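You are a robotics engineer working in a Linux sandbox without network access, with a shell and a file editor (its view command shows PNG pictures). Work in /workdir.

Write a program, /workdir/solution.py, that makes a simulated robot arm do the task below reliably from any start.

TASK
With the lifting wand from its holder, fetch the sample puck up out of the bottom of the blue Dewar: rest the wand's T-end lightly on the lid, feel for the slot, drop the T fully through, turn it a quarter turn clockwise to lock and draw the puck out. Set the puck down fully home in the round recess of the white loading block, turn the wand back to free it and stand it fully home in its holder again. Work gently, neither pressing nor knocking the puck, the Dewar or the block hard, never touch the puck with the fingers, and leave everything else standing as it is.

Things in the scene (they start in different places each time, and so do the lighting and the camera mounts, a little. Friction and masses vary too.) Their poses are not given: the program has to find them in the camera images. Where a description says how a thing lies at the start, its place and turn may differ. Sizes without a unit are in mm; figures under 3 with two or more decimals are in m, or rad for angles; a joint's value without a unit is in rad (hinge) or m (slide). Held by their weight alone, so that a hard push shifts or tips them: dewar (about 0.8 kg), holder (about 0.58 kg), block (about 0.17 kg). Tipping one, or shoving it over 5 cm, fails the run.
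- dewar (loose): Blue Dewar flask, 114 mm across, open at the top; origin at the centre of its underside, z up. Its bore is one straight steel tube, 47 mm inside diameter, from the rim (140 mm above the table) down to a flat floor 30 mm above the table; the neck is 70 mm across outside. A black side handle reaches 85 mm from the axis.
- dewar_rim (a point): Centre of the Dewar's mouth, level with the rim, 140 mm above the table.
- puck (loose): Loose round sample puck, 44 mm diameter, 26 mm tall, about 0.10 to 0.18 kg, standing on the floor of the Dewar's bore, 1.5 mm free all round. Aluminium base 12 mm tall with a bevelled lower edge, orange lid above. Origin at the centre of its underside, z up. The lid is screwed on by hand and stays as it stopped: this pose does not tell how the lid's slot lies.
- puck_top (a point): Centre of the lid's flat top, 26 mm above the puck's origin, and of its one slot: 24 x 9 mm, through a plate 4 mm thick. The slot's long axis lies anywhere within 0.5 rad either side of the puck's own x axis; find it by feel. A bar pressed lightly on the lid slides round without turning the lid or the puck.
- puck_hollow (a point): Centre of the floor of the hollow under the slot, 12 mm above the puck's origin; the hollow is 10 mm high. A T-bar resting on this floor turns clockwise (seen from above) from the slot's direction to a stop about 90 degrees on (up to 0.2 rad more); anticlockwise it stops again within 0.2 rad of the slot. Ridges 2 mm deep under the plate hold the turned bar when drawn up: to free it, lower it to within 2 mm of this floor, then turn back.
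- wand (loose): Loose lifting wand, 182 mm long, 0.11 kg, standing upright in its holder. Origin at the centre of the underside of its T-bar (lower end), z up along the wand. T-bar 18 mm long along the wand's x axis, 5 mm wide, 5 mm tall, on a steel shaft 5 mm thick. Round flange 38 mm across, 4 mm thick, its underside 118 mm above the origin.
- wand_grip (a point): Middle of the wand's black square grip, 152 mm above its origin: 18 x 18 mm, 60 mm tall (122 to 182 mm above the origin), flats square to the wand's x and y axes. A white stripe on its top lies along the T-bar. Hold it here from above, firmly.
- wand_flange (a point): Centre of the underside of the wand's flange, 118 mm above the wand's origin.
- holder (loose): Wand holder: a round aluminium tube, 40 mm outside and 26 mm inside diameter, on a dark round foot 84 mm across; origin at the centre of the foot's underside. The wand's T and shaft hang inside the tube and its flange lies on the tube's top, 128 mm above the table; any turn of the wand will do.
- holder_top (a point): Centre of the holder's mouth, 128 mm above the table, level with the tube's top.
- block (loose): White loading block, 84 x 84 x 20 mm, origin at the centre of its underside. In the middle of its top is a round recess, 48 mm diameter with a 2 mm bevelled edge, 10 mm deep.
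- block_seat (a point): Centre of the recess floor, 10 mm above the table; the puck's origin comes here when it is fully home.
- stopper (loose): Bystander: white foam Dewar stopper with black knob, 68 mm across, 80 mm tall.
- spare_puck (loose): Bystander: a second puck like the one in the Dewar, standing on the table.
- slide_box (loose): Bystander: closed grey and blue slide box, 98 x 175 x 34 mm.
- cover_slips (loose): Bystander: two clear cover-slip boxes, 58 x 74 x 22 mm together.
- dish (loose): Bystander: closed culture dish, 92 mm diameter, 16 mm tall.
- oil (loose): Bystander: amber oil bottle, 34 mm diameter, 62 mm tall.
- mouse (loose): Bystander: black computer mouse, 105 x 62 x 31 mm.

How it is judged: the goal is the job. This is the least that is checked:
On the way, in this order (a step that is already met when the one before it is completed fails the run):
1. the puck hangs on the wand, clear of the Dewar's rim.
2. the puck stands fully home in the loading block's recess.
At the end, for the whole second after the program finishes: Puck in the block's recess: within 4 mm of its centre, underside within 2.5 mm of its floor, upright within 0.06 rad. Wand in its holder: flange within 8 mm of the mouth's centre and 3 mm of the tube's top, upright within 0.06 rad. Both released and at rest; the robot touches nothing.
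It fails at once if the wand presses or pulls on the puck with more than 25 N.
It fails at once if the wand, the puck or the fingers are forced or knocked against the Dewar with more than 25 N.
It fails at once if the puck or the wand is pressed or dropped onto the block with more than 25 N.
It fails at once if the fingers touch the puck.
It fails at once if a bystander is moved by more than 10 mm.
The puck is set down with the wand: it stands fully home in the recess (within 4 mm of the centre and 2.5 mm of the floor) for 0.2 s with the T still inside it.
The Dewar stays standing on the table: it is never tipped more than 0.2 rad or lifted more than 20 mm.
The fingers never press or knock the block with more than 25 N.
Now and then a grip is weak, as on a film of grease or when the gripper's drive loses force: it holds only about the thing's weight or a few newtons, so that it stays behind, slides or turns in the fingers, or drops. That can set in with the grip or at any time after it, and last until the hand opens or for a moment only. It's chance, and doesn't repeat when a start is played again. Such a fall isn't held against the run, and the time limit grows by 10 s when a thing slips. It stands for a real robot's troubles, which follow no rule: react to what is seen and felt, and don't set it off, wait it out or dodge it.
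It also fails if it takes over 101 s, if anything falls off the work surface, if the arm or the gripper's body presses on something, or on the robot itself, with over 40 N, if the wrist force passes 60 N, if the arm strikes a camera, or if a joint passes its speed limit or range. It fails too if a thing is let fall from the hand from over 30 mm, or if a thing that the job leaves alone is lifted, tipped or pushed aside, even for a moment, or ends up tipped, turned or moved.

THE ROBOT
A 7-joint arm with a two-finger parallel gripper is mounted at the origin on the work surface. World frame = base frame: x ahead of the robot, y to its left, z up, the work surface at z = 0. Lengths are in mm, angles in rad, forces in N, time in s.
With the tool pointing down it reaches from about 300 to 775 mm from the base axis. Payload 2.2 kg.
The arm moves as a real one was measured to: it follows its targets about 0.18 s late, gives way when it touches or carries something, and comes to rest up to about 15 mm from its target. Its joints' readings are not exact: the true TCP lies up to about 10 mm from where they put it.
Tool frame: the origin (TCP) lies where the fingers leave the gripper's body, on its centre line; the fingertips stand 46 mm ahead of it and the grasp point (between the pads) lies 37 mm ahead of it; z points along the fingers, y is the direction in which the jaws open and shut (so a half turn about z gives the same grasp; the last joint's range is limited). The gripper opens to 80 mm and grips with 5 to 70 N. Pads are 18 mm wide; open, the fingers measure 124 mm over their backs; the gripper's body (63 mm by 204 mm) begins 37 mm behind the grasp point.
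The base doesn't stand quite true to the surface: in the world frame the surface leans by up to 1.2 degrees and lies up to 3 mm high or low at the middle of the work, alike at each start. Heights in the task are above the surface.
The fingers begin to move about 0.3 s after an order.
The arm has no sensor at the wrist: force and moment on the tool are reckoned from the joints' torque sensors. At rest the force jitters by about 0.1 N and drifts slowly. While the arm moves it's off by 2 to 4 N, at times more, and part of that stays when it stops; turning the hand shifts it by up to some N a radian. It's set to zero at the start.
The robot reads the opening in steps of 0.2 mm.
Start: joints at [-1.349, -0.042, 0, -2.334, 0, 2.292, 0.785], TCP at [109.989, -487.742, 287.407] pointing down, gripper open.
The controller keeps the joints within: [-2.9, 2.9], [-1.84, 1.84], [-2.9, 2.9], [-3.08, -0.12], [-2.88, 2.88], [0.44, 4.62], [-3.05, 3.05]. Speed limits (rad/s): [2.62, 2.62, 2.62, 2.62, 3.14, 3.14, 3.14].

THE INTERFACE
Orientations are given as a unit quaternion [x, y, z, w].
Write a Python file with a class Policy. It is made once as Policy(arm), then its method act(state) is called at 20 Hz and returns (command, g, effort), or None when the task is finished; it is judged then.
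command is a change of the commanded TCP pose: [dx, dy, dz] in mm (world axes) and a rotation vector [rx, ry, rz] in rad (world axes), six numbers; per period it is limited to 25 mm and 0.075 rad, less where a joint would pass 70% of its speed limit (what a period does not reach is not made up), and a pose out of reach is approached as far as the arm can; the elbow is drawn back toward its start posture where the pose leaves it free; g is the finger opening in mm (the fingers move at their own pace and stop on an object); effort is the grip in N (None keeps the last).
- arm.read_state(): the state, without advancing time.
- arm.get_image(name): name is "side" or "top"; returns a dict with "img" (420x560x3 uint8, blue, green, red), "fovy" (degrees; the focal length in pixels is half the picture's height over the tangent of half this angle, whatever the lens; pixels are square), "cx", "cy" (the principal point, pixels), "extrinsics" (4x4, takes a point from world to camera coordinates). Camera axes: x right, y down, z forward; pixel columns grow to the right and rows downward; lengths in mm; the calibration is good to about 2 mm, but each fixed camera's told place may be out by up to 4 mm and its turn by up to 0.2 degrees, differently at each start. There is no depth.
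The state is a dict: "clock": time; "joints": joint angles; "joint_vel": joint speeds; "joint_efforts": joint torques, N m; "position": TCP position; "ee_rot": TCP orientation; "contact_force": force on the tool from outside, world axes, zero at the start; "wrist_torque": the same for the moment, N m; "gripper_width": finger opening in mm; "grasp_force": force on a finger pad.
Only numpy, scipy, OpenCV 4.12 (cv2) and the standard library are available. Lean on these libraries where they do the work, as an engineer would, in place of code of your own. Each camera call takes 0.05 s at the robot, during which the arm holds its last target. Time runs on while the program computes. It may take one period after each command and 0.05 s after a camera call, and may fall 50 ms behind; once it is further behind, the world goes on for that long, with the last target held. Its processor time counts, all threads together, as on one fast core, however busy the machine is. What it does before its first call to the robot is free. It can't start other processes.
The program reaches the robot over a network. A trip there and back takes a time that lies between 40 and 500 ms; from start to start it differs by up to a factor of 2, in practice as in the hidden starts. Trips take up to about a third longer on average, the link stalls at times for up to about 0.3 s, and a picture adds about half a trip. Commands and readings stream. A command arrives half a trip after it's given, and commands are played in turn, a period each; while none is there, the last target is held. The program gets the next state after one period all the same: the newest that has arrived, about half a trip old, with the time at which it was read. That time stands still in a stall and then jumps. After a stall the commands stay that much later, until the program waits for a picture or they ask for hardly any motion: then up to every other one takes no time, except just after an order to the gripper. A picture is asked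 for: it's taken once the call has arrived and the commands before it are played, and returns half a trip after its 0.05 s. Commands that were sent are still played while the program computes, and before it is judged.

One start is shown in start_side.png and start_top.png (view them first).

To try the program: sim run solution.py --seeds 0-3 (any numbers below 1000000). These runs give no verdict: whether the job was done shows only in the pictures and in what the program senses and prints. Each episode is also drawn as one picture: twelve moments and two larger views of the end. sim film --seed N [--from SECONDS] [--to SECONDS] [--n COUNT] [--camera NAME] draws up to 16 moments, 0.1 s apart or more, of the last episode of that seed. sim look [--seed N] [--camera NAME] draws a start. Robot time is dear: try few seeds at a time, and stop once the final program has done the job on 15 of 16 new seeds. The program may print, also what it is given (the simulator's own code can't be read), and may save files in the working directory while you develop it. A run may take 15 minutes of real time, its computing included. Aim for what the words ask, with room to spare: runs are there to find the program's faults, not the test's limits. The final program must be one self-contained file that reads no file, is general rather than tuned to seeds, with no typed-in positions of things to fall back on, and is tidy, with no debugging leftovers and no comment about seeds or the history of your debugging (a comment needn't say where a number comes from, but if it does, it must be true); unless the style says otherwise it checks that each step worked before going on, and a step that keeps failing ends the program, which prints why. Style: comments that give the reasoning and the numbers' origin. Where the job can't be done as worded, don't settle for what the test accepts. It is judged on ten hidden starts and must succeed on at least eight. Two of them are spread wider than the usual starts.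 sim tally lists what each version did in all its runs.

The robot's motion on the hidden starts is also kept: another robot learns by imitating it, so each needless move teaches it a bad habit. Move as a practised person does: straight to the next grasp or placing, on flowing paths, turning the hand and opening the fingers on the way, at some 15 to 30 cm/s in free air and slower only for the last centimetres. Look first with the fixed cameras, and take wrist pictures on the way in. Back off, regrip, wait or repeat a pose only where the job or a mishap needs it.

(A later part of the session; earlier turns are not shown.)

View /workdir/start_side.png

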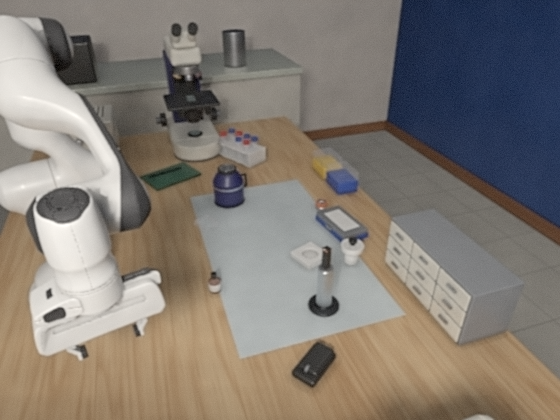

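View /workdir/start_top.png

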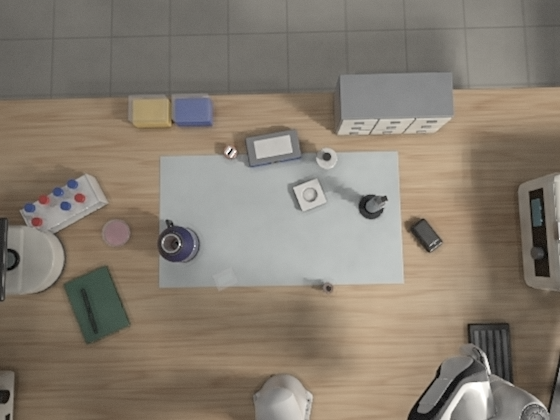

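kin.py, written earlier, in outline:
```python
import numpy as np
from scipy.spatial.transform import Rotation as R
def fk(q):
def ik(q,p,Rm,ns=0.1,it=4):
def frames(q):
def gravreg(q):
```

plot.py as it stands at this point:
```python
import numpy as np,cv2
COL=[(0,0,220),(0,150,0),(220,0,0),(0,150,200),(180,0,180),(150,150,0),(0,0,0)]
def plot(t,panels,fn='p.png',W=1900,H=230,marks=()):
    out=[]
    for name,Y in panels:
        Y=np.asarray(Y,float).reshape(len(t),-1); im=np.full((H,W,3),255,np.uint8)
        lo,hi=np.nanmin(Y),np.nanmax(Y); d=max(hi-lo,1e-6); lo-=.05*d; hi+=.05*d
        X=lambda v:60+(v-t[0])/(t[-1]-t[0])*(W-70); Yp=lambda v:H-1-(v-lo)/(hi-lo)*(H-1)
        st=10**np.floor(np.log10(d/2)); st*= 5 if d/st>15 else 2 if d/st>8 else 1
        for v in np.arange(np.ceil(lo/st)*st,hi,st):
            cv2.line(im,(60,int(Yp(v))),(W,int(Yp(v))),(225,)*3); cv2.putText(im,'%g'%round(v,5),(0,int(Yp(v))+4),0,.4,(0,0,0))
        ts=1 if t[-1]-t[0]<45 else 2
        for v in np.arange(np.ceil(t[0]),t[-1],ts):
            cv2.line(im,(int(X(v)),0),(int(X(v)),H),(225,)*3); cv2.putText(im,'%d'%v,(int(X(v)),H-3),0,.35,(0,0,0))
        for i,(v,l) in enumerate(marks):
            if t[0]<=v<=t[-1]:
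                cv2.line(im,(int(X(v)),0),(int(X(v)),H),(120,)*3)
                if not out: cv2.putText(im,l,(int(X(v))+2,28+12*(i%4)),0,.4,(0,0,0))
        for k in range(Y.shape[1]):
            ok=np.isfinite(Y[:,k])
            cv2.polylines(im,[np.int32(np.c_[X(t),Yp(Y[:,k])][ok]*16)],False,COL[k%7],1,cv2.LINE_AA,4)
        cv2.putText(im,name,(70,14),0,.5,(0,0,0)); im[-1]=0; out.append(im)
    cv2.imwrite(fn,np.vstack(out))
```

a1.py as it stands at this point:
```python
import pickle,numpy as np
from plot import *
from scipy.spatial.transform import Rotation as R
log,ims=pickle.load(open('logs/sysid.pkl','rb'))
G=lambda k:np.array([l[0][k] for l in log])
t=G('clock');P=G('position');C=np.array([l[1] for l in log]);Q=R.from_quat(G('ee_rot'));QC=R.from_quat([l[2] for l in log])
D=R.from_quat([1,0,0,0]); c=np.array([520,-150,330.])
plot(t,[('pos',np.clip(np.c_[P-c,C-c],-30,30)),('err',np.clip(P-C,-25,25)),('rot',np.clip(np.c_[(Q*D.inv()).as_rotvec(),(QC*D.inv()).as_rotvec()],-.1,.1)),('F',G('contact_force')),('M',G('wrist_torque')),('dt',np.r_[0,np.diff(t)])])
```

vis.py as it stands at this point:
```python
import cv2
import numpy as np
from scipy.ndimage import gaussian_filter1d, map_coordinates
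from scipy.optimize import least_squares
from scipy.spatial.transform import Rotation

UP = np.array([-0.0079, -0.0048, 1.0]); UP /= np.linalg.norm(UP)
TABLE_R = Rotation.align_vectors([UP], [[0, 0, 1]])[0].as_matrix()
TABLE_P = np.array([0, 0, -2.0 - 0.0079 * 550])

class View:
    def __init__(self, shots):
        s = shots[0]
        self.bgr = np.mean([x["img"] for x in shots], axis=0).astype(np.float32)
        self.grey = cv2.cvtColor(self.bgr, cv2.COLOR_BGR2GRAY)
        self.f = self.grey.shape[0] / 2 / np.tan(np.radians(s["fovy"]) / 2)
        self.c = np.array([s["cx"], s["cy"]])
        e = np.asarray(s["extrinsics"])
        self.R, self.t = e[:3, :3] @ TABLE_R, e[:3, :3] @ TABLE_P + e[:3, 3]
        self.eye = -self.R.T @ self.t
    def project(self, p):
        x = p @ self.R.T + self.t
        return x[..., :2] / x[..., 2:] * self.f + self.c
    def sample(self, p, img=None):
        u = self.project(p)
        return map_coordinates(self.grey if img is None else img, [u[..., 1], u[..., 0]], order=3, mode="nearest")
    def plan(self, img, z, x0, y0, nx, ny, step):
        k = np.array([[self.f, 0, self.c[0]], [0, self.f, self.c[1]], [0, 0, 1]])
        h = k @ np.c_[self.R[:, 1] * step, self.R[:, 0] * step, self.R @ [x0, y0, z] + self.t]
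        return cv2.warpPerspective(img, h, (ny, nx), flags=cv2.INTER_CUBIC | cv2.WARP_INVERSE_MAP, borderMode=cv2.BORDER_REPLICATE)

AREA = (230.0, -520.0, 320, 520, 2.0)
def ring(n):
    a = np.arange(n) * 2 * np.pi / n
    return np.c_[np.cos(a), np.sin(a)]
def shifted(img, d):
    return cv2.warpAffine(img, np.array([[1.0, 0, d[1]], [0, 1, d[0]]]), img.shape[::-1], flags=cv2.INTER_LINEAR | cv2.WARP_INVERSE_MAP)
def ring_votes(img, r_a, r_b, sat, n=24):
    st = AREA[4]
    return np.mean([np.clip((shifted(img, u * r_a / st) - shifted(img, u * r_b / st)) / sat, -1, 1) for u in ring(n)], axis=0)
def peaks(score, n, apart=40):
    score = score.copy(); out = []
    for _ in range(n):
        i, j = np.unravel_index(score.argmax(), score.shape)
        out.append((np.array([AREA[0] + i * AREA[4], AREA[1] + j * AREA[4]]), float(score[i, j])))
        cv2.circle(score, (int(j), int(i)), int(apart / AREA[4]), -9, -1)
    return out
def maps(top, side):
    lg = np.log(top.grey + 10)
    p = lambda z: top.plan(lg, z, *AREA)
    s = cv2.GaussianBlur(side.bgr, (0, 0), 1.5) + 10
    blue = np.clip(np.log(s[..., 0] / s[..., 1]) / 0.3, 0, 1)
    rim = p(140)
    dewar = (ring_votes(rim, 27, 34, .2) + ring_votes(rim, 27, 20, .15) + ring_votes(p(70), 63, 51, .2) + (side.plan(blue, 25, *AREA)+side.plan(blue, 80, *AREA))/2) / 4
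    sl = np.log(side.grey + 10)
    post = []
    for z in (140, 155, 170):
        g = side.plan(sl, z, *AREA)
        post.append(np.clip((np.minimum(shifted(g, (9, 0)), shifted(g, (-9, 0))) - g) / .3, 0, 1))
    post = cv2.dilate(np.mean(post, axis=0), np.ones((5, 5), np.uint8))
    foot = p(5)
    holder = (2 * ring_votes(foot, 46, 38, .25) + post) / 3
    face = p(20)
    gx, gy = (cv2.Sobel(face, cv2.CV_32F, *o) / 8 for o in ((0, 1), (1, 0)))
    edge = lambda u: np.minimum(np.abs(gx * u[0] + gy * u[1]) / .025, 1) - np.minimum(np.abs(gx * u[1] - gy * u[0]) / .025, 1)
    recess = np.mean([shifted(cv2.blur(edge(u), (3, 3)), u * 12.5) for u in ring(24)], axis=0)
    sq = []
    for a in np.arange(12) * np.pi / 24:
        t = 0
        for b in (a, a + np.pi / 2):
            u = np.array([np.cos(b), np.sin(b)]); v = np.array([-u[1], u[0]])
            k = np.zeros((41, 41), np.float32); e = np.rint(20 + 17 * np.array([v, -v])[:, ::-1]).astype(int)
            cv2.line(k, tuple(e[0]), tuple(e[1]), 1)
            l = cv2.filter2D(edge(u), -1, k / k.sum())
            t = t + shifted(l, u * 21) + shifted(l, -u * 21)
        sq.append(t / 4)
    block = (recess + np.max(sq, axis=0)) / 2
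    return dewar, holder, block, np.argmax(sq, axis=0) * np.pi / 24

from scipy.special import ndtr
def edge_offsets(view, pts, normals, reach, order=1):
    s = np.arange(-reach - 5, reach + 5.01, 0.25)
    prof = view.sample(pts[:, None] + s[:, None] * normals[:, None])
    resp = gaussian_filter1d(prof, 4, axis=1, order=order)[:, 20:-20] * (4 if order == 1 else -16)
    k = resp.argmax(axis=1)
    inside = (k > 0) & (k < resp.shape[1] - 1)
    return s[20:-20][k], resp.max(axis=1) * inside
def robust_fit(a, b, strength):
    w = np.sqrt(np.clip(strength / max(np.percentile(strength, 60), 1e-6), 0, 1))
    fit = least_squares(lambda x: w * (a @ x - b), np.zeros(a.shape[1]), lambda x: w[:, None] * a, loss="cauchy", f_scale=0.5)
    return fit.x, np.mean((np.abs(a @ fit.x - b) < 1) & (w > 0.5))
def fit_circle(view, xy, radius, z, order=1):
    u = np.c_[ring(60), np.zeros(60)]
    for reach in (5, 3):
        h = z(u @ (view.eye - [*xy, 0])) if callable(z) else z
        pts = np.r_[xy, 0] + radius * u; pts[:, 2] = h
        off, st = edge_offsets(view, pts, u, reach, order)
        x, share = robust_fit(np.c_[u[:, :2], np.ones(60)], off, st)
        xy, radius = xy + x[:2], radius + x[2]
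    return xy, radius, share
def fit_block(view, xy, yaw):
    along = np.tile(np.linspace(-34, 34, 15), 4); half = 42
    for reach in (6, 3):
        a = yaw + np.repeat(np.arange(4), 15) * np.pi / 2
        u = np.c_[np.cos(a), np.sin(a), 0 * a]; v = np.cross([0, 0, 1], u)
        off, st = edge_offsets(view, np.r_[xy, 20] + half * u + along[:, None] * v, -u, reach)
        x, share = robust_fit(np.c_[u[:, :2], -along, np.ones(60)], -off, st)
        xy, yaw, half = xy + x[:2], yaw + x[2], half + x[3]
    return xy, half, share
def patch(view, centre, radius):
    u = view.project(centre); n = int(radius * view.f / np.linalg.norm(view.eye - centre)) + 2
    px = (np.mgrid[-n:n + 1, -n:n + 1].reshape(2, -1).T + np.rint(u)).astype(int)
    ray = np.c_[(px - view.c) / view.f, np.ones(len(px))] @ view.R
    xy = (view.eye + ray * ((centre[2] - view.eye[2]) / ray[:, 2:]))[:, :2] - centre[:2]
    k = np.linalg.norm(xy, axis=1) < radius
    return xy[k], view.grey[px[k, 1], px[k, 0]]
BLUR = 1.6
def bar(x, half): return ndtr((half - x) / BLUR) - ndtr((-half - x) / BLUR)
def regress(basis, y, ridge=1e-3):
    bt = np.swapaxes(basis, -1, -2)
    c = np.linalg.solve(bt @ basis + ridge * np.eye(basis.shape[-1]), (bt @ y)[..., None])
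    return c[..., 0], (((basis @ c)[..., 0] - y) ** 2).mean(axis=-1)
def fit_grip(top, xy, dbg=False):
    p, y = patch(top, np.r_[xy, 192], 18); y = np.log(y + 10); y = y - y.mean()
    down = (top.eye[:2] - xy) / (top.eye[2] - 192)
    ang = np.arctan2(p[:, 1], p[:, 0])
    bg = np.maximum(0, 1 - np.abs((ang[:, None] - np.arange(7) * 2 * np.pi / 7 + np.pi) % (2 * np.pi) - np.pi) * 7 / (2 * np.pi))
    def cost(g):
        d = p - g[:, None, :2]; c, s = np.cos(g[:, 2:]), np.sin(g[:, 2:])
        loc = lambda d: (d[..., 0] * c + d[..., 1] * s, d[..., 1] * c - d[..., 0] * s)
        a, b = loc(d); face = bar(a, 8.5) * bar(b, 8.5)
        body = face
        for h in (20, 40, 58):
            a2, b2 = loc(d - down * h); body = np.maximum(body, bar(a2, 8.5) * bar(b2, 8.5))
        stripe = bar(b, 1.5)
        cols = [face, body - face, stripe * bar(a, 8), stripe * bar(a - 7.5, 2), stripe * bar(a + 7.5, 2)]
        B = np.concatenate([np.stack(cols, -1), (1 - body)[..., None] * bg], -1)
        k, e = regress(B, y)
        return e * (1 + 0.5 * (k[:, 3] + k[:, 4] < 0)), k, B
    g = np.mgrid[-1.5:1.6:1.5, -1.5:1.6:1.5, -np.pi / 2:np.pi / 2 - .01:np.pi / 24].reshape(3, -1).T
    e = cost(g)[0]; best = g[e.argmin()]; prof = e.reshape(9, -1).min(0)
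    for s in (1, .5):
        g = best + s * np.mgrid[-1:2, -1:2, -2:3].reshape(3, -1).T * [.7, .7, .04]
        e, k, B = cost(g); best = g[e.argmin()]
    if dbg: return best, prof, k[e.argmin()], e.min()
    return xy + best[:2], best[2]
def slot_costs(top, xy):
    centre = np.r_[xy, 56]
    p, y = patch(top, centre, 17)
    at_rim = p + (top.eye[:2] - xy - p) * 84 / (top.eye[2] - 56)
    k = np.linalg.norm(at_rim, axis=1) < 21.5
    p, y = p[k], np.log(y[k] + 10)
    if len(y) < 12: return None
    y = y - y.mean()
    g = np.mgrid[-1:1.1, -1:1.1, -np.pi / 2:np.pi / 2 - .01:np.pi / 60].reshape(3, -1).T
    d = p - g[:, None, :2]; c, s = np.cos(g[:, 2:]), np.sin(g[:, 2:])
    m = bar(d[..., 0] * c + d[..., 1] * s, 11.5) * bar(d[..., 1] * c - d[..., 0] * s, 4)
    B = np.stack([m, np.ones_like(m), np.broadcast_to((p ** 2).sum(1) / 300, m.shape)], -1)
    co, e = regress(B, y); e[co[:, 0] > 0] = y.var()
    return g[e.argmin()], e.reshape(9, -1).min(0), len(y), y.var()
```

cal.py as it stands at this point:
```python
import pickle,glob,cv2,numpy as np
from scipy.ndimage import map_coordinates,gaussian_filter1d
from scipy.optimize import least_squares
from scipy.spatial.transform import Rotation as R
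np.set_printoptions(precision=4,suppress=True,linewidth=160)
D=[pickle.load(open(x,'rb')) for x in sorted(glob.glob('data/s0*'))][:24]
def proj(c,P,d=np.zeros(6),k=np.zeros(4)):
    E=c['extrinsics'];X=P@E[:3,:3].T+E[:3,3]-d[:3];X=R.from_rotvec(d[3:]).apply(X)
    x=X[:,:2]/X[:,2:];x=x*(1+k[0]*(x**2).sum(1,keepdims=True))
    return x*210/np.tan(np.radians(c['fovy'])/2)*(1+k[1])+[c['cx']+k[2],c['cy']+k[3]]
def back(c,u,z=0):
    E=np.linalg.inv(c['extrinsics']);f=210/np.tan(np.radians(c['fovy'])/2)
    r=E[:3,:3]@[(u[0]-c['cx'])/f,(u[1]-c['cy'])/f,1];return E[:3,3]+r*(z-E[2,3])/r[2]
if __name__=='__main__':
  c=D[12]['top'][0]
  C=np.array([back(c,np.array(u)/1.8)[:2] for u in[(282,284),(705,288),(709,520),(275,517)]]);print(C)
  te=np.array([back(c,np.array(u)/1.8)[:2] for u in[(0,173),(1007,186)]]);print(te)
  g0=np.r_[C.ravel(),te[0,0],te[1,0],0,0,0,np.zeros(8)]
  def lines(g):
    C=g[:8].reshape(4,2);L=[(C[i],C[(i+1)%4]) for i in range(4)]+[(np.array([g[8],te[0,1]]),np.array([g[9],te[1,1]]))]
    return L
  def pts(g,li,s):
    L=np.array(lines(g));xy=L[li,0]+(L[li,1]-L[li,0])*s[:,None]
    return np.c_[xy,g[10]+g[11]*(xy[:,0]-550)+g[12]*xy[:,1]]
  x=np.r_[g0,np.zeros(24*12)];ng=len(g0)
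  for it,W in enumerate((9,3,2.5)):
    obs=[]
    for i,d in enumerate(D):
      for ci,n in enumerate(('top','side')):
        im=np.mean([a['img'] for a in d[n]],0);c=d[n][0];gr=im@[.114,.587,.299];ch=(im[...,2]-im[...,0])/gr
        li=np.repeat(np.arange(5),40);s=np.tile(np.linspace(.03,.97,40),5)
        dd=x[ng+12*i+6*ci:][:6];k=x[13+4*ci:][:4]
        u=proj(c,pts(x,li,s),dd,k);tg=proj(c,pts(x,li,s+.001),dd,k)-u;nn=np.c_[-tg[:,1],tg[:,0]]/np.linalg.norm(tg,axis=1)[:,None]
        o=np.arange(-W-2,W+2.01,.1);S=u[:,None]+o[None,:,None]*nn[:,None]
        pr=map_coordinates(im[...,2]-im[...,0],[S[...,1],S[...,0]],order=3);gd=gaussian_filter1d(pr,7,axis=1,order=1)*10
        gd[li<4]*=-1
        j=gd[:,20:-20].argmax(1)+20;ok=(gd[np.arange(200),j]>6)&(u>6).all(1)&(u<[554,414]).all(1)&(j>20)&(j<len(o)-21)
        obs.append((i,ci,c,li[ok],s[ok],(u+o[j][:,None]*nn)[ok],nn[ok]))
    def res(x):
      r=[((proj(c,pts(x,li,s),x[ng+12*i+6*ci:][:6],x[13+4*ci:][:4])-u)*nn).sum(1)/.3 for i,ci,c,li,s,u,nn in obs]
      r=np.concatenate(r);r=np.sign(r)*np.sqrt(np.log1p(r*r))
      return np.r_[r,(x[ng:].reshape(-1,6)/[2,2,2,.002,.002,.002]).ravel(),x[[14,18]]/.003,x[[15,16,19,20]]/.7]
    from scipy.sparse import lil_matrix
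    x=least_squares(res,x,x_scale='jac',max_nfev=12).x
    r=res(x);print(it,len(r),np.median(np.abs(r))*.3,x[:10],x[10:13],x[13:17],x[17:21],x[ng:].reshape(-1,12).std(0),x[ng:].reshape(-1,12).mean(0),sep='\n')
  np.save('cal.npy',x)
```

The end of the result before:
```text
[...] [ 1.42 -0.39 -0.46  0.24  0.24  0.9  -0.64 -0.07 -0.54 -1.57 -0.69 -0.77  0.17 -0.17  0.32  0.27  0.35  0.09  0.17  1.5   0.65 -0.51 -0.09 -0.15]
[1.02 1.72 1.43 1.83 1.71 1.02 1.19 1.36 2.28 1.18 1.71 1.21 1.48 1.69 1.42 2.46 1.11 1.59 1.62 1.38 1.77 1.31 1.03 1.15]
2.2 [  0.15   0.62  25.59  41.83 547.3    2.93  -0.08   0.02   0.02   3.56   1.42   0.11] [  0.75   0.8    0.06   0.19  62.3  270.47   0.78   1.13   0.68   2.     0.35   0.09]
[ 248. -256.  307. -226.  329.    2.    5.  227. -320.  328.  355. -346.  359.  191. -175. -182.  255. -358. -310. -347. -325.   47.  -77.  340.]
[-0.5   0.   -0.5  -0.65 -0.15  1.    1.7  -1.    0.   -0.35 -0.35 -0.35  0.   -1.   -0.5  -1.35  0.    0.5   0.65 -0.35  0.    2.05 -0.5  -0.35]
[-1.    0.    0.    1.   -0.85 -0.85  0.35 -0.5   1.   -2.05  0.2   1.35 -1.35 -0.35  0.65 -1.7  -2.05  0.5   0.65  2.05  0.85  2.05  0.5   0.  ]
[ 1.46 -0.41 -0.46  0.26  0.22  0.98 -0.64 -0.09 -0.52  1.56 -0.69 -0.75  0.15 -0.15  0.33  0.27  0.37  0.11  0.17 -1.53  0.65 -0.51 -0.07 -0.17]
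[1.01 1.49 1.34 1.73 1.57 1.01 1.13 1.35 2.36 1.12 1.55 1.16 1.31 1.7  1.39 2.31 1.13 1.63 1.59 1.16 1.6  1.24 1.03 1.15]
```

```bash
cd /workdir; cat > servo.py <<'E'
from collections import deque
import numpy as np
from scipy.spatial.transform import Rotation
DT = 0.05
UP = np.array([-0.0079, -0.0048, 1.0]); UP /= np.linalg.norm(UP)
TABLE_R = Rotation.align_vectors([UP], [[0, 0, 1]])[0].as_matrix()
TABLE_P = np.array([0, 0, -2.0 - 0.0079 * 550])
LINKS = [(0, 333, 0), (0, 0, -1), (0, 316, 1), (82.5, 0, 1), (-82.5, 384, -1), (0, 0, 1), (88, 0, 1)]
START_JOINTS = np.array([-1.349, -0.042, 0, -2.334, 0, 2.292, 0.785])
START_TCP = np.array([109.989, -487.742, 287.407])
JOINT_ZERO = np.zeros(7)
HAND = np.eye(4); HAND[:3, :3] = Rotation.from_euler("z", -np.pi / 4).as_matrix(); HAND[2, 3] = 173
def chain(q):
    t, frames = np.eye(4), []
    for (a, d, twist), c, s in zip(LINKS, np.cos(q), np.sin(q)):
        k = 1 - abs(twist)
        t = t @ [[c, -s, 0, a], [s * k, c * k, -twist, -twist * d], [s * twist, c * twist, k, k * d], [0, 0, 0, 1]]
        frames.append(t)
    return np.array(frames + [t @ HAND])
TO_TABLE = np.eye(4); TO_TABLE[:3, :3] = TABLE_R.T; TO_TABLE[:3, 3] = -TABLE_R.T @ TABLE_P
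def true_chain(q):
    return TO_TABLE @ chain(q + JOINT_ZERO)
def jacobian(frames, point):
    axes = frames[:7, :3, 2]
    return np.vstack([np.cross(axes, point - frames[:7, :3, 3]).T / 1000, axes.T])
def turn(a, b):
    return Rotation.from_matrix(a[:3, :3] @ b[:3, :3].T).as_rotvec()
def hand_down(yaw):
    c, s = np.cos(yaw), np.sin(yaw)
    return np.array([[c, s, 0], [s, -c, 0], [0, 0, -1]])

KQ = np.diag([40., 30, 50, 25, 35, 25, 10]); KX = np.diag([400., 400, 400, 15, 15, 15])
DQ = np.diag([4., 6, 5, 5, 3, 2, 1]); DX = np.diag([37., 37, 37, 2, 2, 2])
FRICTION = np.array([0.75, 1.15, 0.8, 0.95, 0.82, 0.56, 0.44])
SLACK = np.array([0.6, 0.8, 0.6, 0.8, 1.2, 1.2, 3]) * 1e-3
SHARE, KI, KP = 0.85, 1.2, 0.0
class Servo:
    def __init__(self):
        self.q = START_JOINTS.copy()
        self.sent = chain(self.q)[7]; self.sent[:3, 3] = START_TCP
        self.past = deque([self.q] * 10, 10)
        self.trim = np.zeros(7); self.push = np.zeros(7); self.speed = np.zeros(7)
        self.load = 2.5
    def step(self, joints, pos, rot, point, press=None, stiff=True):
        before = self.q
        for k in range(2):
            f = true_chain(self.q); p = f[7, :3, 3] + f[7, :3, :3] @ point
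            j = jacobian(f, p); inv = np.linalg.pinv(j)
            dq = inv @ np.r_[(pos - p) / 1000, turn(rot, f[7])]
            if k == 0:
                dq += (np.eye(7) - inv @ j) @ (-0.036 * self.q * [0, 0, 1, 0, 1, 0, 0])
            self.q = self.q + dq
        speed = (self.q - before) / DT
        self.past.append(self.q)
        miss = (np.array(self.past)[:7] - joints) @ j.T
        if press is not None:
            miss[:, 2] = 0
        miss = np.clip(0, miss.min(axis=0), miss.max(axis=0))
        e = inv @ miss
        jf = jacobian(f, f[7, :3, 3] - 66 * f[7, :3, 2])
        k, d = KQ + jf.T @ KX @ jf, DQ + jf.T @ DX @ jf
        want = e * stiff + speed * 0.25
        if press is not None:
            want = want - inv[:, 2] * 0.0005
        self.push += 0.6 * (np.clip(want / SLACK, -1, 1) - self.push)
        if stiff:
            self.trim += KI * DT * np.clip(k @ e, -0.5 * FRICTION, 0.5 * FRICTION)
            self.trim = np.clip(self.trim, -FRICTION, FRICTION)
        tau = SHARE * FRICTION * self.push + self.trim + d @ speed + j[2] * (self.load - (press or 0)) + KP * stiff * k @ e
        goal = chain(self.q + np.linalg.solve(k, tau))[7]
        dp, dr = goal[:3, 3] - self.sent[:3, 3], turn(goal, self.sent)
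        s = min(1, 24 / (np.linalg.norm(dp) + 1e-9), 0.072 / (np.linalg.norm(dr) + 1e-9))
        dp, dr = dp * s, dr * s
        self.sent[:3, 3] += dp; self.sent[:3, :3] = Rotation.from_rotvec(dr).as_matrix() @ self.sent[:3, :3]
        return np.r_[dp, dr]
E
cat > toy.py <<'E'
import numpy as np,sys
import servo as S
from servo import *
from kin import ik2,fk
from plot import plot
m=[2.9,2.9,2.2,2.6,2.3,1.8,1.7];com=np.array([[0,-18,-38],[3,-74,9],[40,-5,-29],[-46,63,-8],[0,29,-97],[60,-41,-10],[5,5,100]],float)
def mass(f):
    M=np.diag([.4,.4,.4,.4,.15,.15,.15])
    for i in range(7):
        J=jacobian(f,f[i,:3,3]+f[i,:3,:3]@com[i]);J[:,i+1:]=0;M=M+m[i]*J[:3].T@J[:3]+.01*J[3:].T@J[3:]
    return M
class Toy:
    def __init__(s,delay,fs,load):
        s.q=START_JOINTS.copy();s.v=np.zeros(7);s.qc=s.q.copy();s.T=chain(s.q)[7];s.T[:3,3]=START_TCP
        s.queue=deque([np.zeros(6)]*delay);s.F=FRICTION*fs;s.load=load;s.fr=np.zeros(7)
    def step(s,c):
        s.queue.append(c);c=s.queue.popleft();s.T[:3,3]+=c[:3];s.T[:3,:3]=Rotation.from_rotvec(c[3:]).as_matrix()@s.T[:3,:3]
        q0=s.qc;s.qc=ik2(s.qc,s.T[:3,3],s.T[:3,:3],.036,np.array([0,0,1,0,1,0,0]))
        f=chain(s.q);J=jacobian(f,f[7,:3,3]-66*f[7,:3,2]);K=KQ+J.T@KX@J;D=DQ+J.T@DX@J;Mi=np.linalg.inv(mass(f));h=.005
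        for i in range(10):
            v=s.v+h*Mi@(K@(q0+(s.qc-q0)*(i+1)/10-s.q)-D@s.v-J[2]*s.load+s.fr)
            for it in range(3):
                for j in range(7):
                    n=min(max(s.fr[j]-v[j]/(h*Mi[j,j]),-s.F[j]),s.F[j]);v=v+h*Mi[:,j]*(n-s.fr[j]);s.fr[j]=n
            s.v=v;s.q=s.q+h*v
def run(delay,fs,load):
    t=Toy(delay,fs,load);sv=Servo();pt=np.array([0,0,190.]);f=true_chain(t.q)[7];x=np.r_[f[:3,3]+f[:3,:3]@pt,-1.349];L=[]
    for g,T in [([520,-200,100,.5],2.5),(None,1),([520,-200,10,.5],1),(None,1),([520,-200,170,.5],1),([620,200,170,1.5],2.2),([620,200,60,1.5],1.2),(None,1),([623,200,60,1.5],.5),(None,1),([623,197,60,1.5],.5),(None,1),([620,200,60,0],1.8),(None,1.5)]:
        x0=x;g=x if g is None else np.array(g,float);n=int(T*20)
        for i in range(1,n+1):
            u=i/n;x=x0+(g-x0)*u**3*(10-15*u+6*u*u)
            t.step(sv.step(t.q,x[:3],hand_down(x[3]),pt));f=true_chain(t.q)[7]
            L.append(np.r_[x,f[:3,3]+f[:3,:3]@pt,turn(f,hand_down(0) if 0 else np.eye(4))*0,f[:2,2]])
    L=np.array(L);d=delay+1;e=L[:,4:7]-np.r_[np.repeat(L[:1,:3],d,0),L[:-d,:3]];e=L[:,4:7]-np.r_[np.repeat(L[:1,:3],d-1,0),L[:-d+1,:3]]
    return e,L[:,-2:]
if __name__=='__main__':
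    for a in sys.argv[1:]: exec('S.'+a)
    P=[]
    for c in ((3,1,2.5),(6,1,2.5),(5,.8,2.5),(5,1.2,2.5),(5,np.array([1.2,.8,.9,1.2,.8,1.2,1]),3.7)):
        e,tl=run(*c);P.append((str(c),np.c_[e.clip(-6,6),(tl*100).clip(-6,6)]))
    plot(np.arange(len(e))*.05,P,H=270)
E
time python3 toy.py
```

View /workdir/p.png

```text

real	0m4.240s
user	0m4.623s
sys	0m0.085s
```

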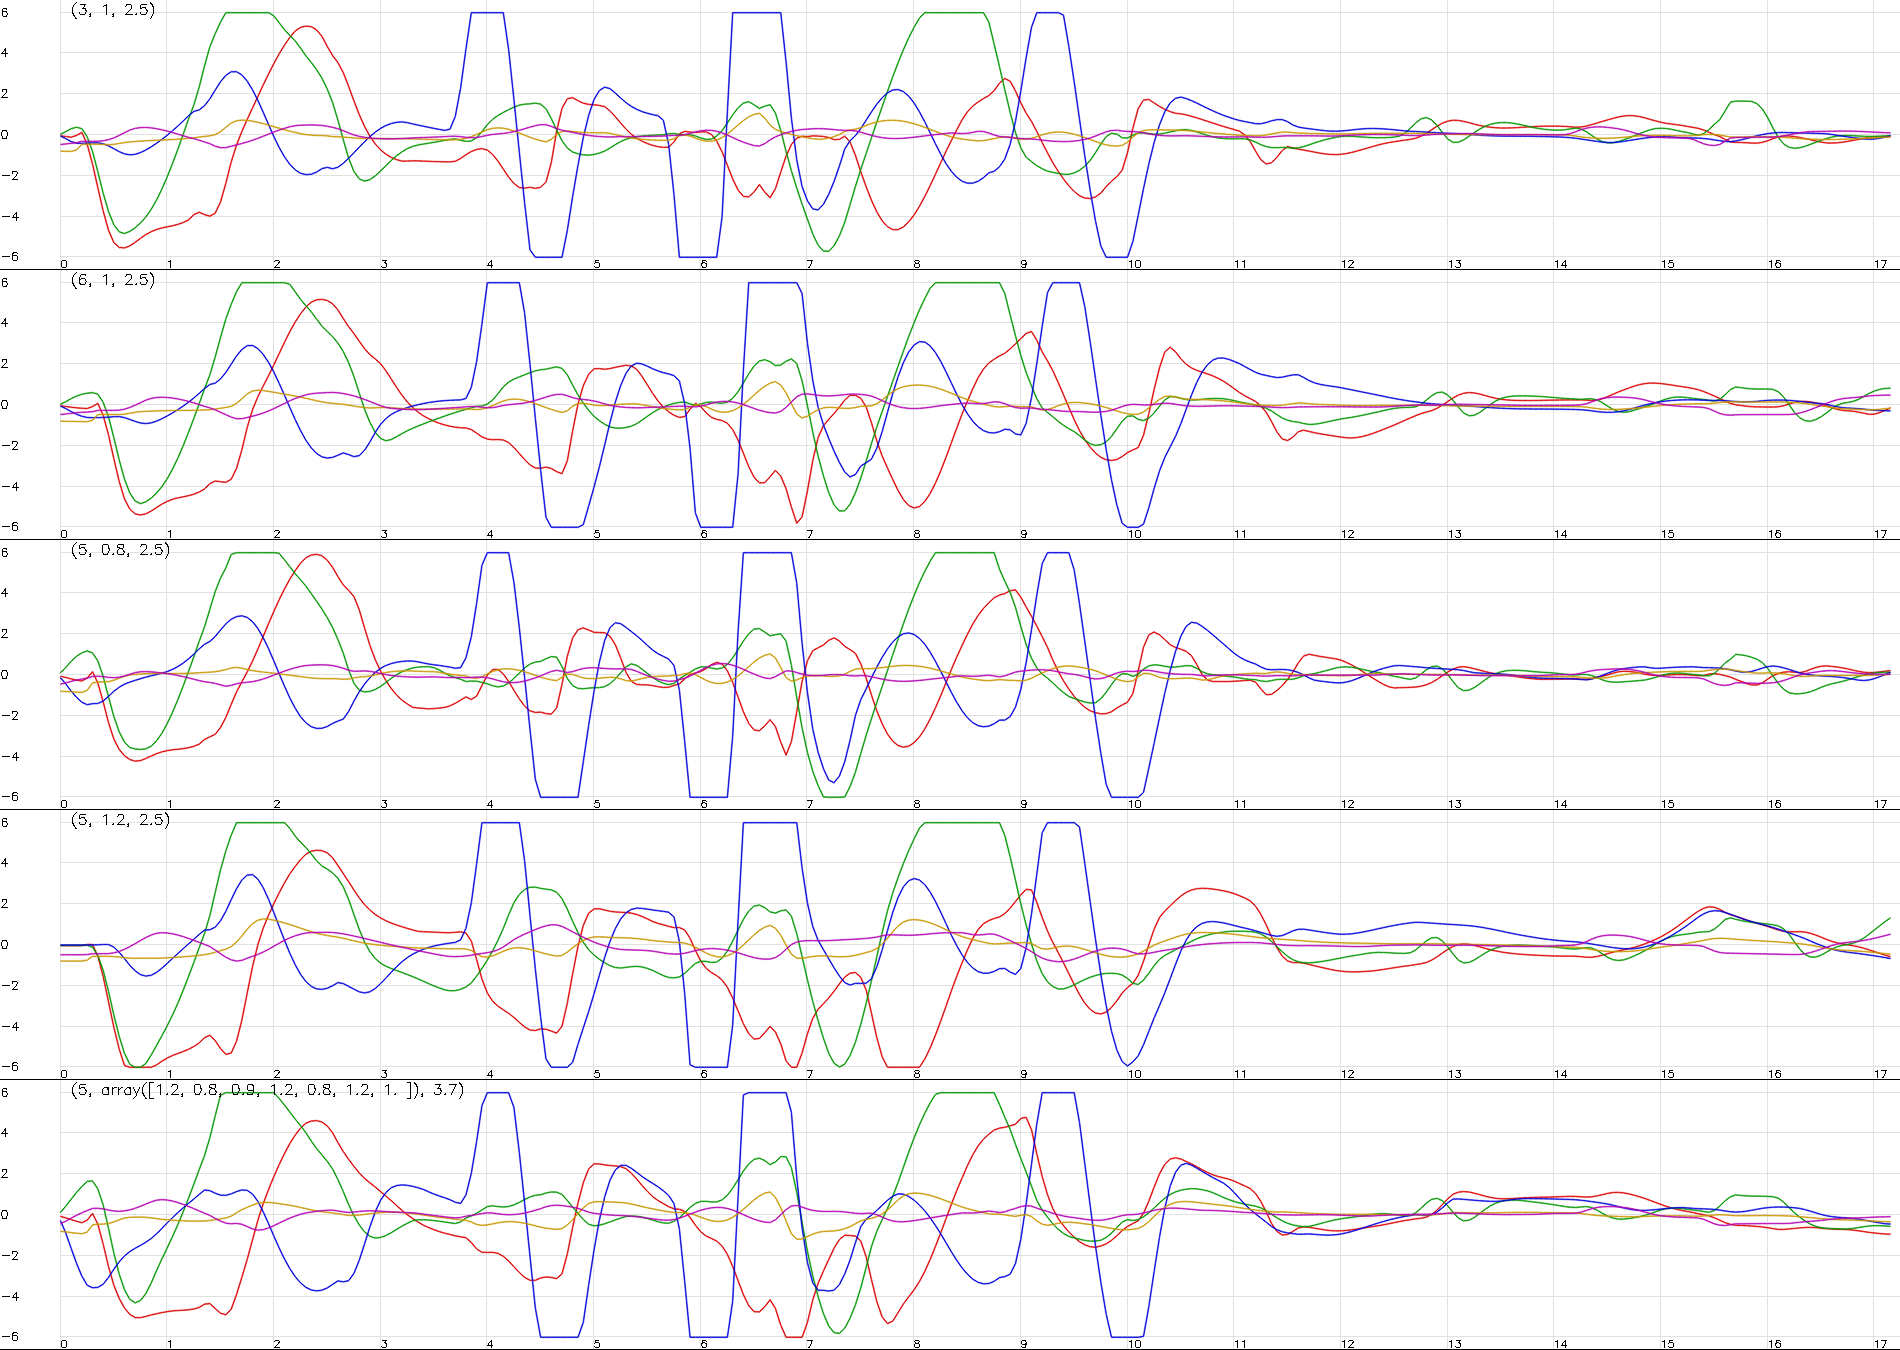

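```bash
cd /workdir; python3 - <<'E'
s=open('servo.py').read()
s=s.replace("class Servo:","""def inertia(f):
    m = np.diag(ROTOR)
    for kg, link, point in ((M_ELBOW, 3, f[3, :3, 3]), (M_WRIST, 5, f[5, :3, 3]), (M_HAND, 7, f[7, :3, 3] - 70 * f[7, :3, 2])):
        j = jacobian(f, point)[:3] * (np.arange(7) < link)
        m = m + kg * j.T @ j
    return m
ROTOR=np.array([.45,.45,.45,.45,.15,.15,.15]);M_ELBOW,M_WRIST,M_HAND=5.5,3.,2.
class Servo:""")
s=s.replace("        self.past.append","        accel, self.speed = (speed - self.speed) / DT, speed\n        self.past.append")
s=s.replace("+ d @ speed","+ d @ speed + inertia(f) @ np.clip(accel, -4, 4)")
s=s.replace("self.trim += KI * DT *","self.trim += KI / (1 + (np.linalg.norm(j[:3] @ (self.past[-1] - self.past[0])) / 0.02) ** 2) * DT *")
open('servo.py','w').write(s)
E
python3 toy.py
cat servo.py > tour.py; cat >> tour.py <<'E'
import pickle
class Policy:
    def __init__(s, arm):
        s.arm=arm; s.log=[]; s.ims=[]; s.sv=Servo(); s.g=s.run(); s.pt=np.array([0,0,190.])
        f=true_chain(START_JOINTS)[7]; s.x=np.r_[f[:3,3]+f[:3,:3]@s.pt,-1.349,0,0]
    def go(s,g,T):
        x0=s.x;n=int(T*20)
        for i in range(1,n+1):
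            u=i/n;s.x=x0+(np.array(g)-x0)*u**3*(10-15*u+6*u*u);yield
    def pic(s):
        a=s.arm.get_image('top');sa=s.arm.read_state();b=s.arm.get_image('side');s.ims.append((sa,a,s.arm.read_state(),b))
    def run(s):
        s.pic()
        for g,T in [([450,-300,70,.8,0,0],2.5),([690,-230,70,1.2,0,0],1.6),([690,-230,170,1.2,0,0],1),([680,220,170,1.57,0,0],2.4),([680,220,70,1.57,0,0],1),([430,320,70,1.57,0,0],1.8),([400,0,70,1.57,0,0],1.8),([560,0,70,0,0,0],1.8),([560,0,120,1.57,.35,0],1.8),([560,0,120,1.57,0,.35],1.2)]:
            yield from s.go(g,T); yield from s.go(g,.8); s.pic()
    def act(s,st):
        try: next(s.g)
        except StopIteration:
            pickle.dump((s.log,s.ims),open('logs/tour.pkl','wb')); return None
        c=s.sv.step(st['joints'],s.x[:3],Rotation.from_rotvec([*s.x[4:],0]).as_matrix()@hand_down(s.x[3]),s.pt)
        s.log.append((st,s.sv.sent[:3,3].copy(),Rotation.from_matrix(s.sv.sent[:3,:3]).as_quat(),s.x,s.sv.q))
        return c,60,None
E
sim run tour.py --seeds 8
cat > a5.py <<'E'
from servo import *
import pickle
from plot import plot
log,ims=pickle.load(open('logs/tour.pkl','rb'))
t=np.array([l[0]['clock'] for l in log]);X=np.array([l[3] for l in log]);F=np.array([true_chain(l[0]['joints'])[7] for l in log]);P=F[:,:3,3]+190*F[:,:3,2]
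plot(t,[('d%d'%d,(P-np.roll(X[:,:3],d,0)).clip(-8,8)) for d in (4,5,6)]+[('tilt',F[:,:2,2].clip(-.03,.03)),('F',[l[0]['contact_force'] for l in log]),('dt',np.r_[0,np.diff(t)])],'p2.png')
E
python3 a5.py
```

View /workdir/p2.png

```text
seed 8: ran (31.33 s)
  peaks (forces smoothed over 0.04 s; joint_speed as a share of its limit): {'wrist_N': 1.93, 'joint_speed': 0.56}
seed 8 drawn, picture: /workdir/pics/film_28_8.png
1 run
```

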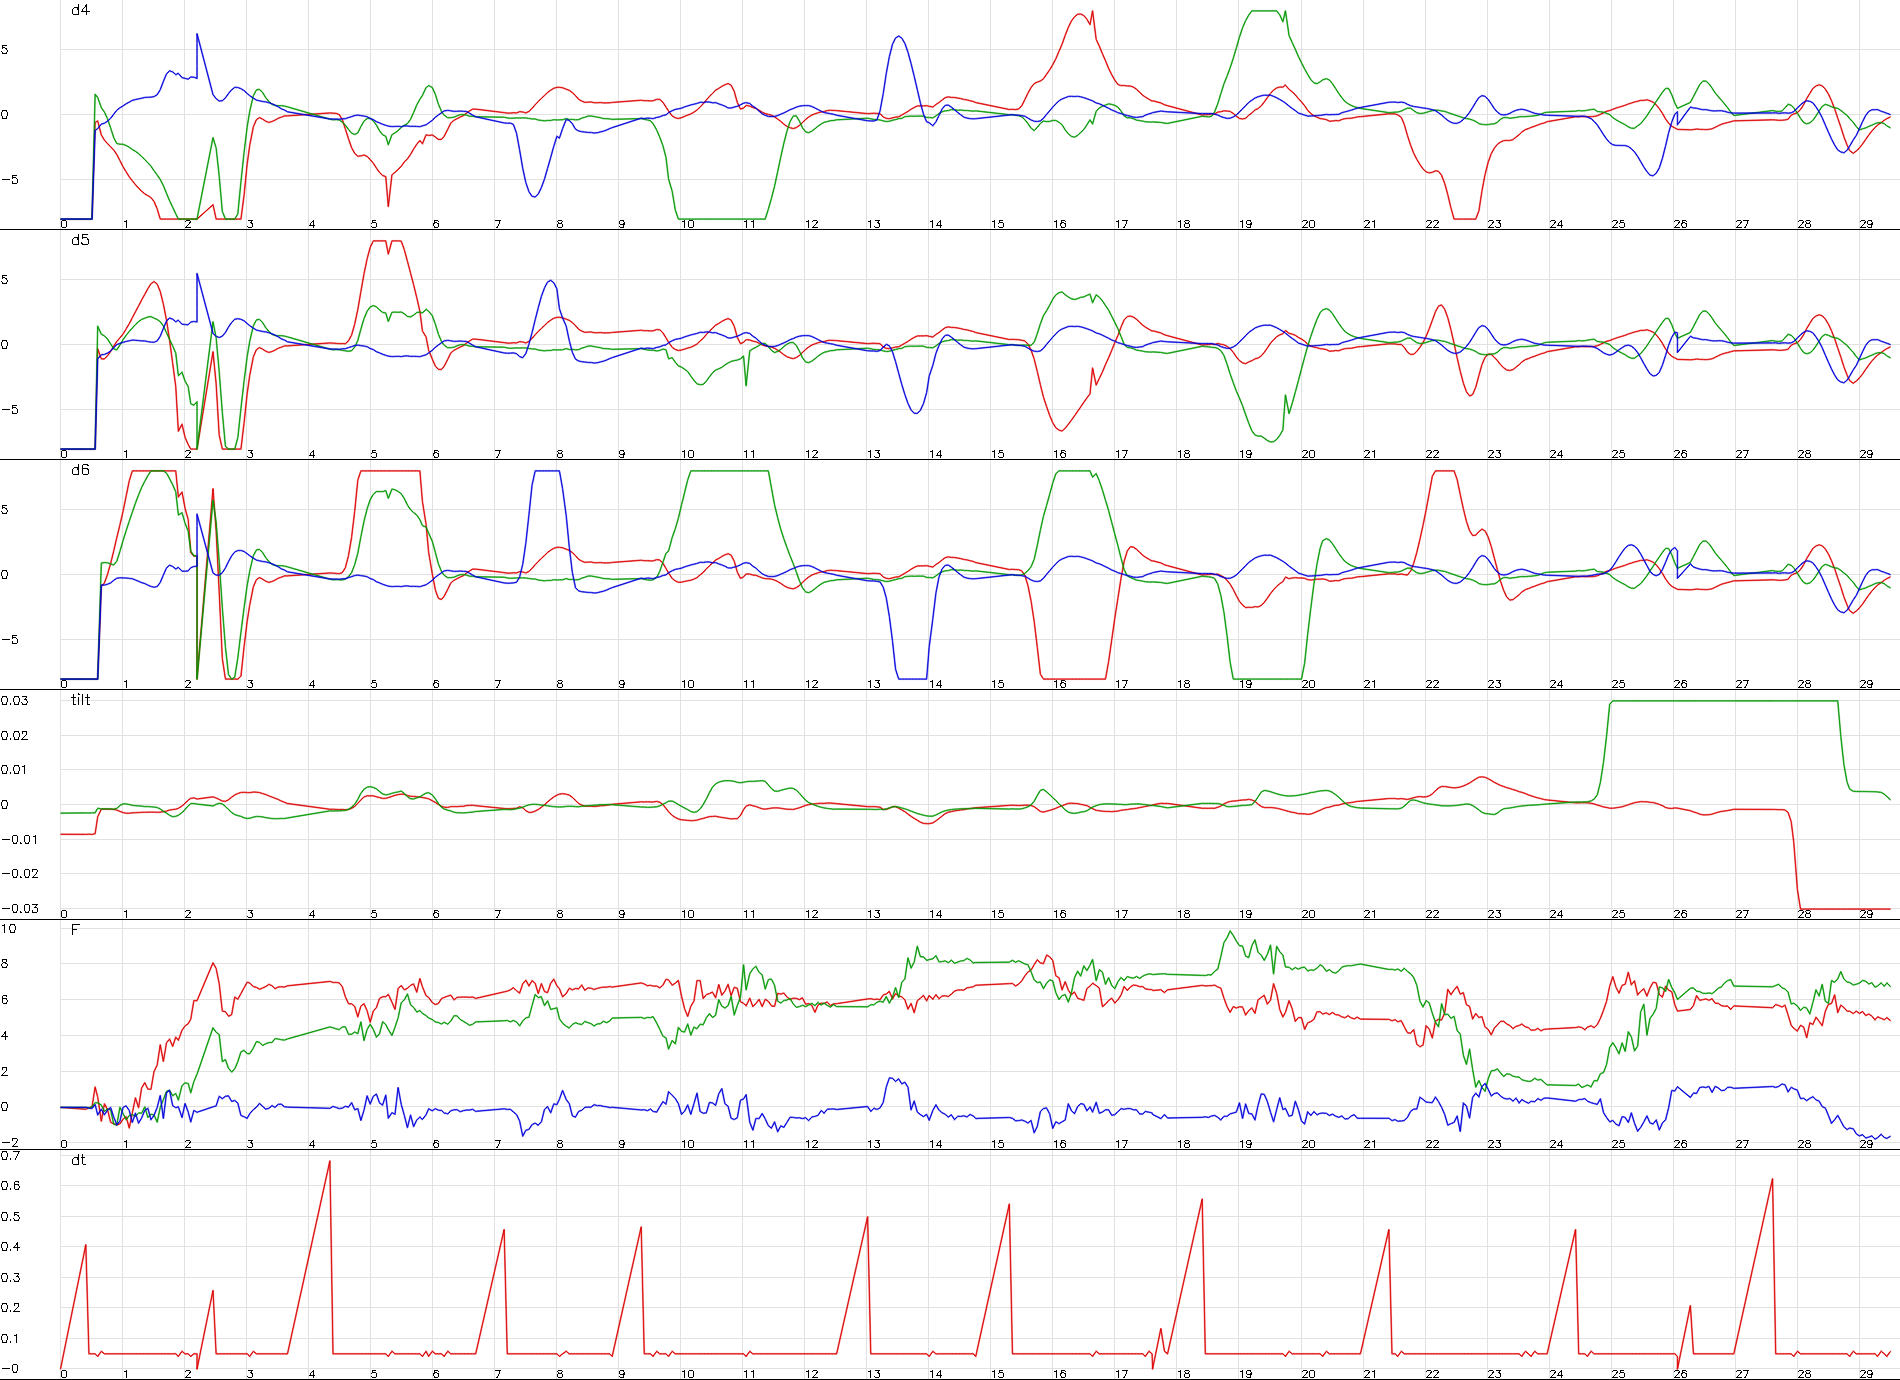

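```bash
cd /workdir; sed -i 's|self.grey = cv2.cvtColor(self.bgr, cv2.COLOR_BGR2GRAY)|self.grey = cv2.cvtColor(self.bgr, cv2.COLOR_BGR2GRAY); self.lin = 255 * (self.grey / 255) ** 2.2|' vis.py
# redo the mat bundle on linear luminance (chroma edges are shifted)
sed -i 's|pr=map_coordinates(im\[...,2\]-im\[...,0\],\[S\[...,1\],S\[...,0\]\],order=3);gd=gaussian_filter1d(pr,7,axis=1,order=1)\*10|pr=map_coordinates(im[...,2]-im[...,0],[S[...,1],S[...,0]],order=3);gd=gaussian_filter1d(pr,7,axis=1,order=1)*10;gl=np.abs(gaussian_filter1d(map_coordinates(255*(gr/255)**2.2,[S[...,1],S[...,0]],order=3),4,axis=1,order=1)*10)|; s|j=gd\[:,20:-20\].argmax(1)+20;ok=|j=(gd if it==0 else gl)[:,20:-20].argmax(1)+20;ok=(gl[np.arange(200),j]>6)\&|; s/(9,3,2.5)/(9,2,1.5)/' cal.py; cp cal.npy cal_chroma.npy; python3 cal.py 2>/dev/null | tail -10
cat > c2.py <<'E'
from vis import *
from servo import chain,TO_TABLE
import pickle
np.set_printoptions(precision=4,suppress=True,linewidth=200)
X=np.load('cal.npy')
def corr(v,d):
    import copy;v=copy.copy(v)
    Rm=Rotation.from_rotvec(d[3:]).as_matrix();v.R=Rm@v.R;v.t=Rm@(v.t-d[:3]);v.eye=-v.R.T@v.t;return v
obs=[]
for st,a,b in pickle.load(open('logs/sysid.pkl','rb'))[1][1:]: obs.append((1,st['joints'],View([a])))
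for st,a,_,b in pickle.load(open('logs/tour.pkl','rb'))[1][1:]: obs.append((8,st['joints'],View([a])))
A=np.arange(48)*np.pi/24
def cap(q,x):
    q=q+x[:7];q[6]=0;f=(TO_TABLE@chain(q))[6];a,h,r,r2,tl,t2,r3=x[7:14]
    rr=r+r2*np.cos(2*A)+r3*np.cos(3*A)
    P=np.c_[a+rr*np.cos(A),rr*np.sin(A),h+tl*np.cos(A)+t2*np.cos(2*A)];N=np.c_[np.cos(A),np.sin(A),0*A]
    return P@f[:3,:3].T+f[:3,3],N@f[:3,:3].T
x=np.r_[np.zeros(7),-3,-72,32,0,9,0,0,np.zeros(12)];x[0]=.012
cam=lambda s,v,x:corr(v,X[21+12*s:][:6]+x[14+6*(s==8):][:6])
for reach in (12,6,3,3):
    O=[]
    for s,q,v in obs:
        w=cam(s,v,x);w.grey=w.lin;P,N=cap(q,x);off,stg=edge_offsets(w,P,N,reach);u=w.project(P+off[:,None]*N);n=w.project(P+N)-w.project(P);k=stg>3
        O.append((s,q,v,u,n/(n**2).sum(1,keepdims=True),k))
    def parts(x): return [((cam(s,v,x).project(cap(q,x)[0])-u)*n).sum(1)*k for s,q,v,u,n,k in O]
    def res(x):
        r=np.concatenate(parts(x))/.7;r=np.sign(r)*np.sqrt(np.log1p(r*r))*.5
        return np.r_[r,x[:7]/.01,x[14:]/np.tile([1,1,1,.0007,.0007,.0003],2)]
    F=least_squares(res,x,x_scale='jac');x=F.x
print(x[:14],np.sqrt(np.diag(np.linalg.inv(F.jac.T@F.jac)))[:14],x[14:],sep='\n')
for r,o in zip(parts(x),O): print(o[0],o[5].sum(),robust_fit(np.c_[np.cos(A),np.sin(A),0*A+1],r,o[5]*1.),np.median(abs(r)).round(2))
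print(np.median(parts(x),0).round(1))
np.save('cap.npy',x)
E
python3 c2.py
```

```text
[ 0.0159 -0.0296 -0.0497  0.     -0.0001  0.0001 -0.015   0.0276  0.0536 -0.0001 -0.0001 -0.    ]
2
6438
0.12358402814209817
[ 789.7283  399.681   790.0132 -401.7378  350.5663 -401.1936  350.9928  399.4901  999.6077  998.3959]
[-1.229   0.0069  0.0044]
[ 0.0013 -0.0038 -0.161   0.1545]
[-0.0091 -0.0018 -0.538   0.1785]
[1.2081 1.4886 1.5978 0.0012 0.0016 0.002  1.5472 1.4097 1.4769 0.0014 0.0013 0.0016]
[ 0.0174 -0.028  -0.0546  0.     -0.0002  0.0001 -0.0153  0.026   0.0593 -0.0001 -0.0001 -0.    ]
[ -0.0017   0.0027   0.0093  -0.008    0.0124  -0.0002  -0.       1.584  -72.5603  34.2704   0.282    7.7946   0.3186   0.4189]
[0.0011 0.0019 0.0018 0.0024 0.0049 0.01   0.01   1.1262 1.1933 0.117  0.1275 0.6523 0.6505 0.1216]
[ 0.0011  0.7852  0.8548  0.0003 -0.0001 -0.      0.3195 -0.1845 -1.0928 -0.0001 -0.0006  0.    ]
1 48 (array([-0.313 , -0.0666, -0.1027]), np.float64(0.8958333333333334)) 0.25
1 48 (array([-0.1983,  0.2329, -0.0749]), np.float64(0.9583333333333334)) 0.26
1 48 (array([-0.2377, -0.037 , -0.2961]), np.float64(0.9375)) 0.37
1 45 (array([ 0.2008, -0.1154,  0.1664]), np.float64(0.8333333333333334)) 0.25
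1 47 (array([ 0.2201, -0.1086,  0.183 ]), np.float64(0.9583333333333334)) 0.25
8 48 (array([0.0826, 0.425 , 0.1382]), np.float64(0.9375)) 0.5
8 46 (array([0.6054, 0.1931, 0.2572]), np.float64(0.8333333333333334)) 0.51
8 46 (array([ 0.1924, -0.2129,  0.2852]), np.float64(0.8541666666666666)) 0.48
8 47 (array([ 0.1211, -0.1006, -0.2328]), np.float64(0.9583333333333334)) 0.26
8 48 (array([-0.2642, -0.0899, -0.0854]), np.float64(1.0)) 0.25
8 48 (array([ 0.0234,  0.1292, -0.2276]), np.float64(0.9583333333333334)) 0.25
8 48 (array([-0.1532, -0.1521, -0.3706]), np.float64(0.7708333333333334)) 0.51
8 47 (array([ 0.1103, -0.0561,  0.025 ]), np.float64(0.9583333333333334)) 0.25
8 48 (array([-0.1256,  0.0117,  0.2864]), np.float64(0.9375)) 0.38
8 48 (array([-0.1204, -0.1077, -0.1226]), np.float64(0.8333333333333334)) 0.5
[ 0.2  0.2 -0.2 -0.5 -0.2  0.5  0.3  0.5  0.2 -0.  -0.  -0.  -0.3  0.2 -0.   0.  -0.  -0.  -0.2  0.   0.  -0.   0.  -0.  -0.2  0.  -0.2  0.   0.   0.3  0.2  0.2  0.2 -0.   0.  -0.2 -0.2 -0.3 -0.3
 -0.   0.   0.3  0.   0.2 -0.  -0.5 -0.5  0.2]
```

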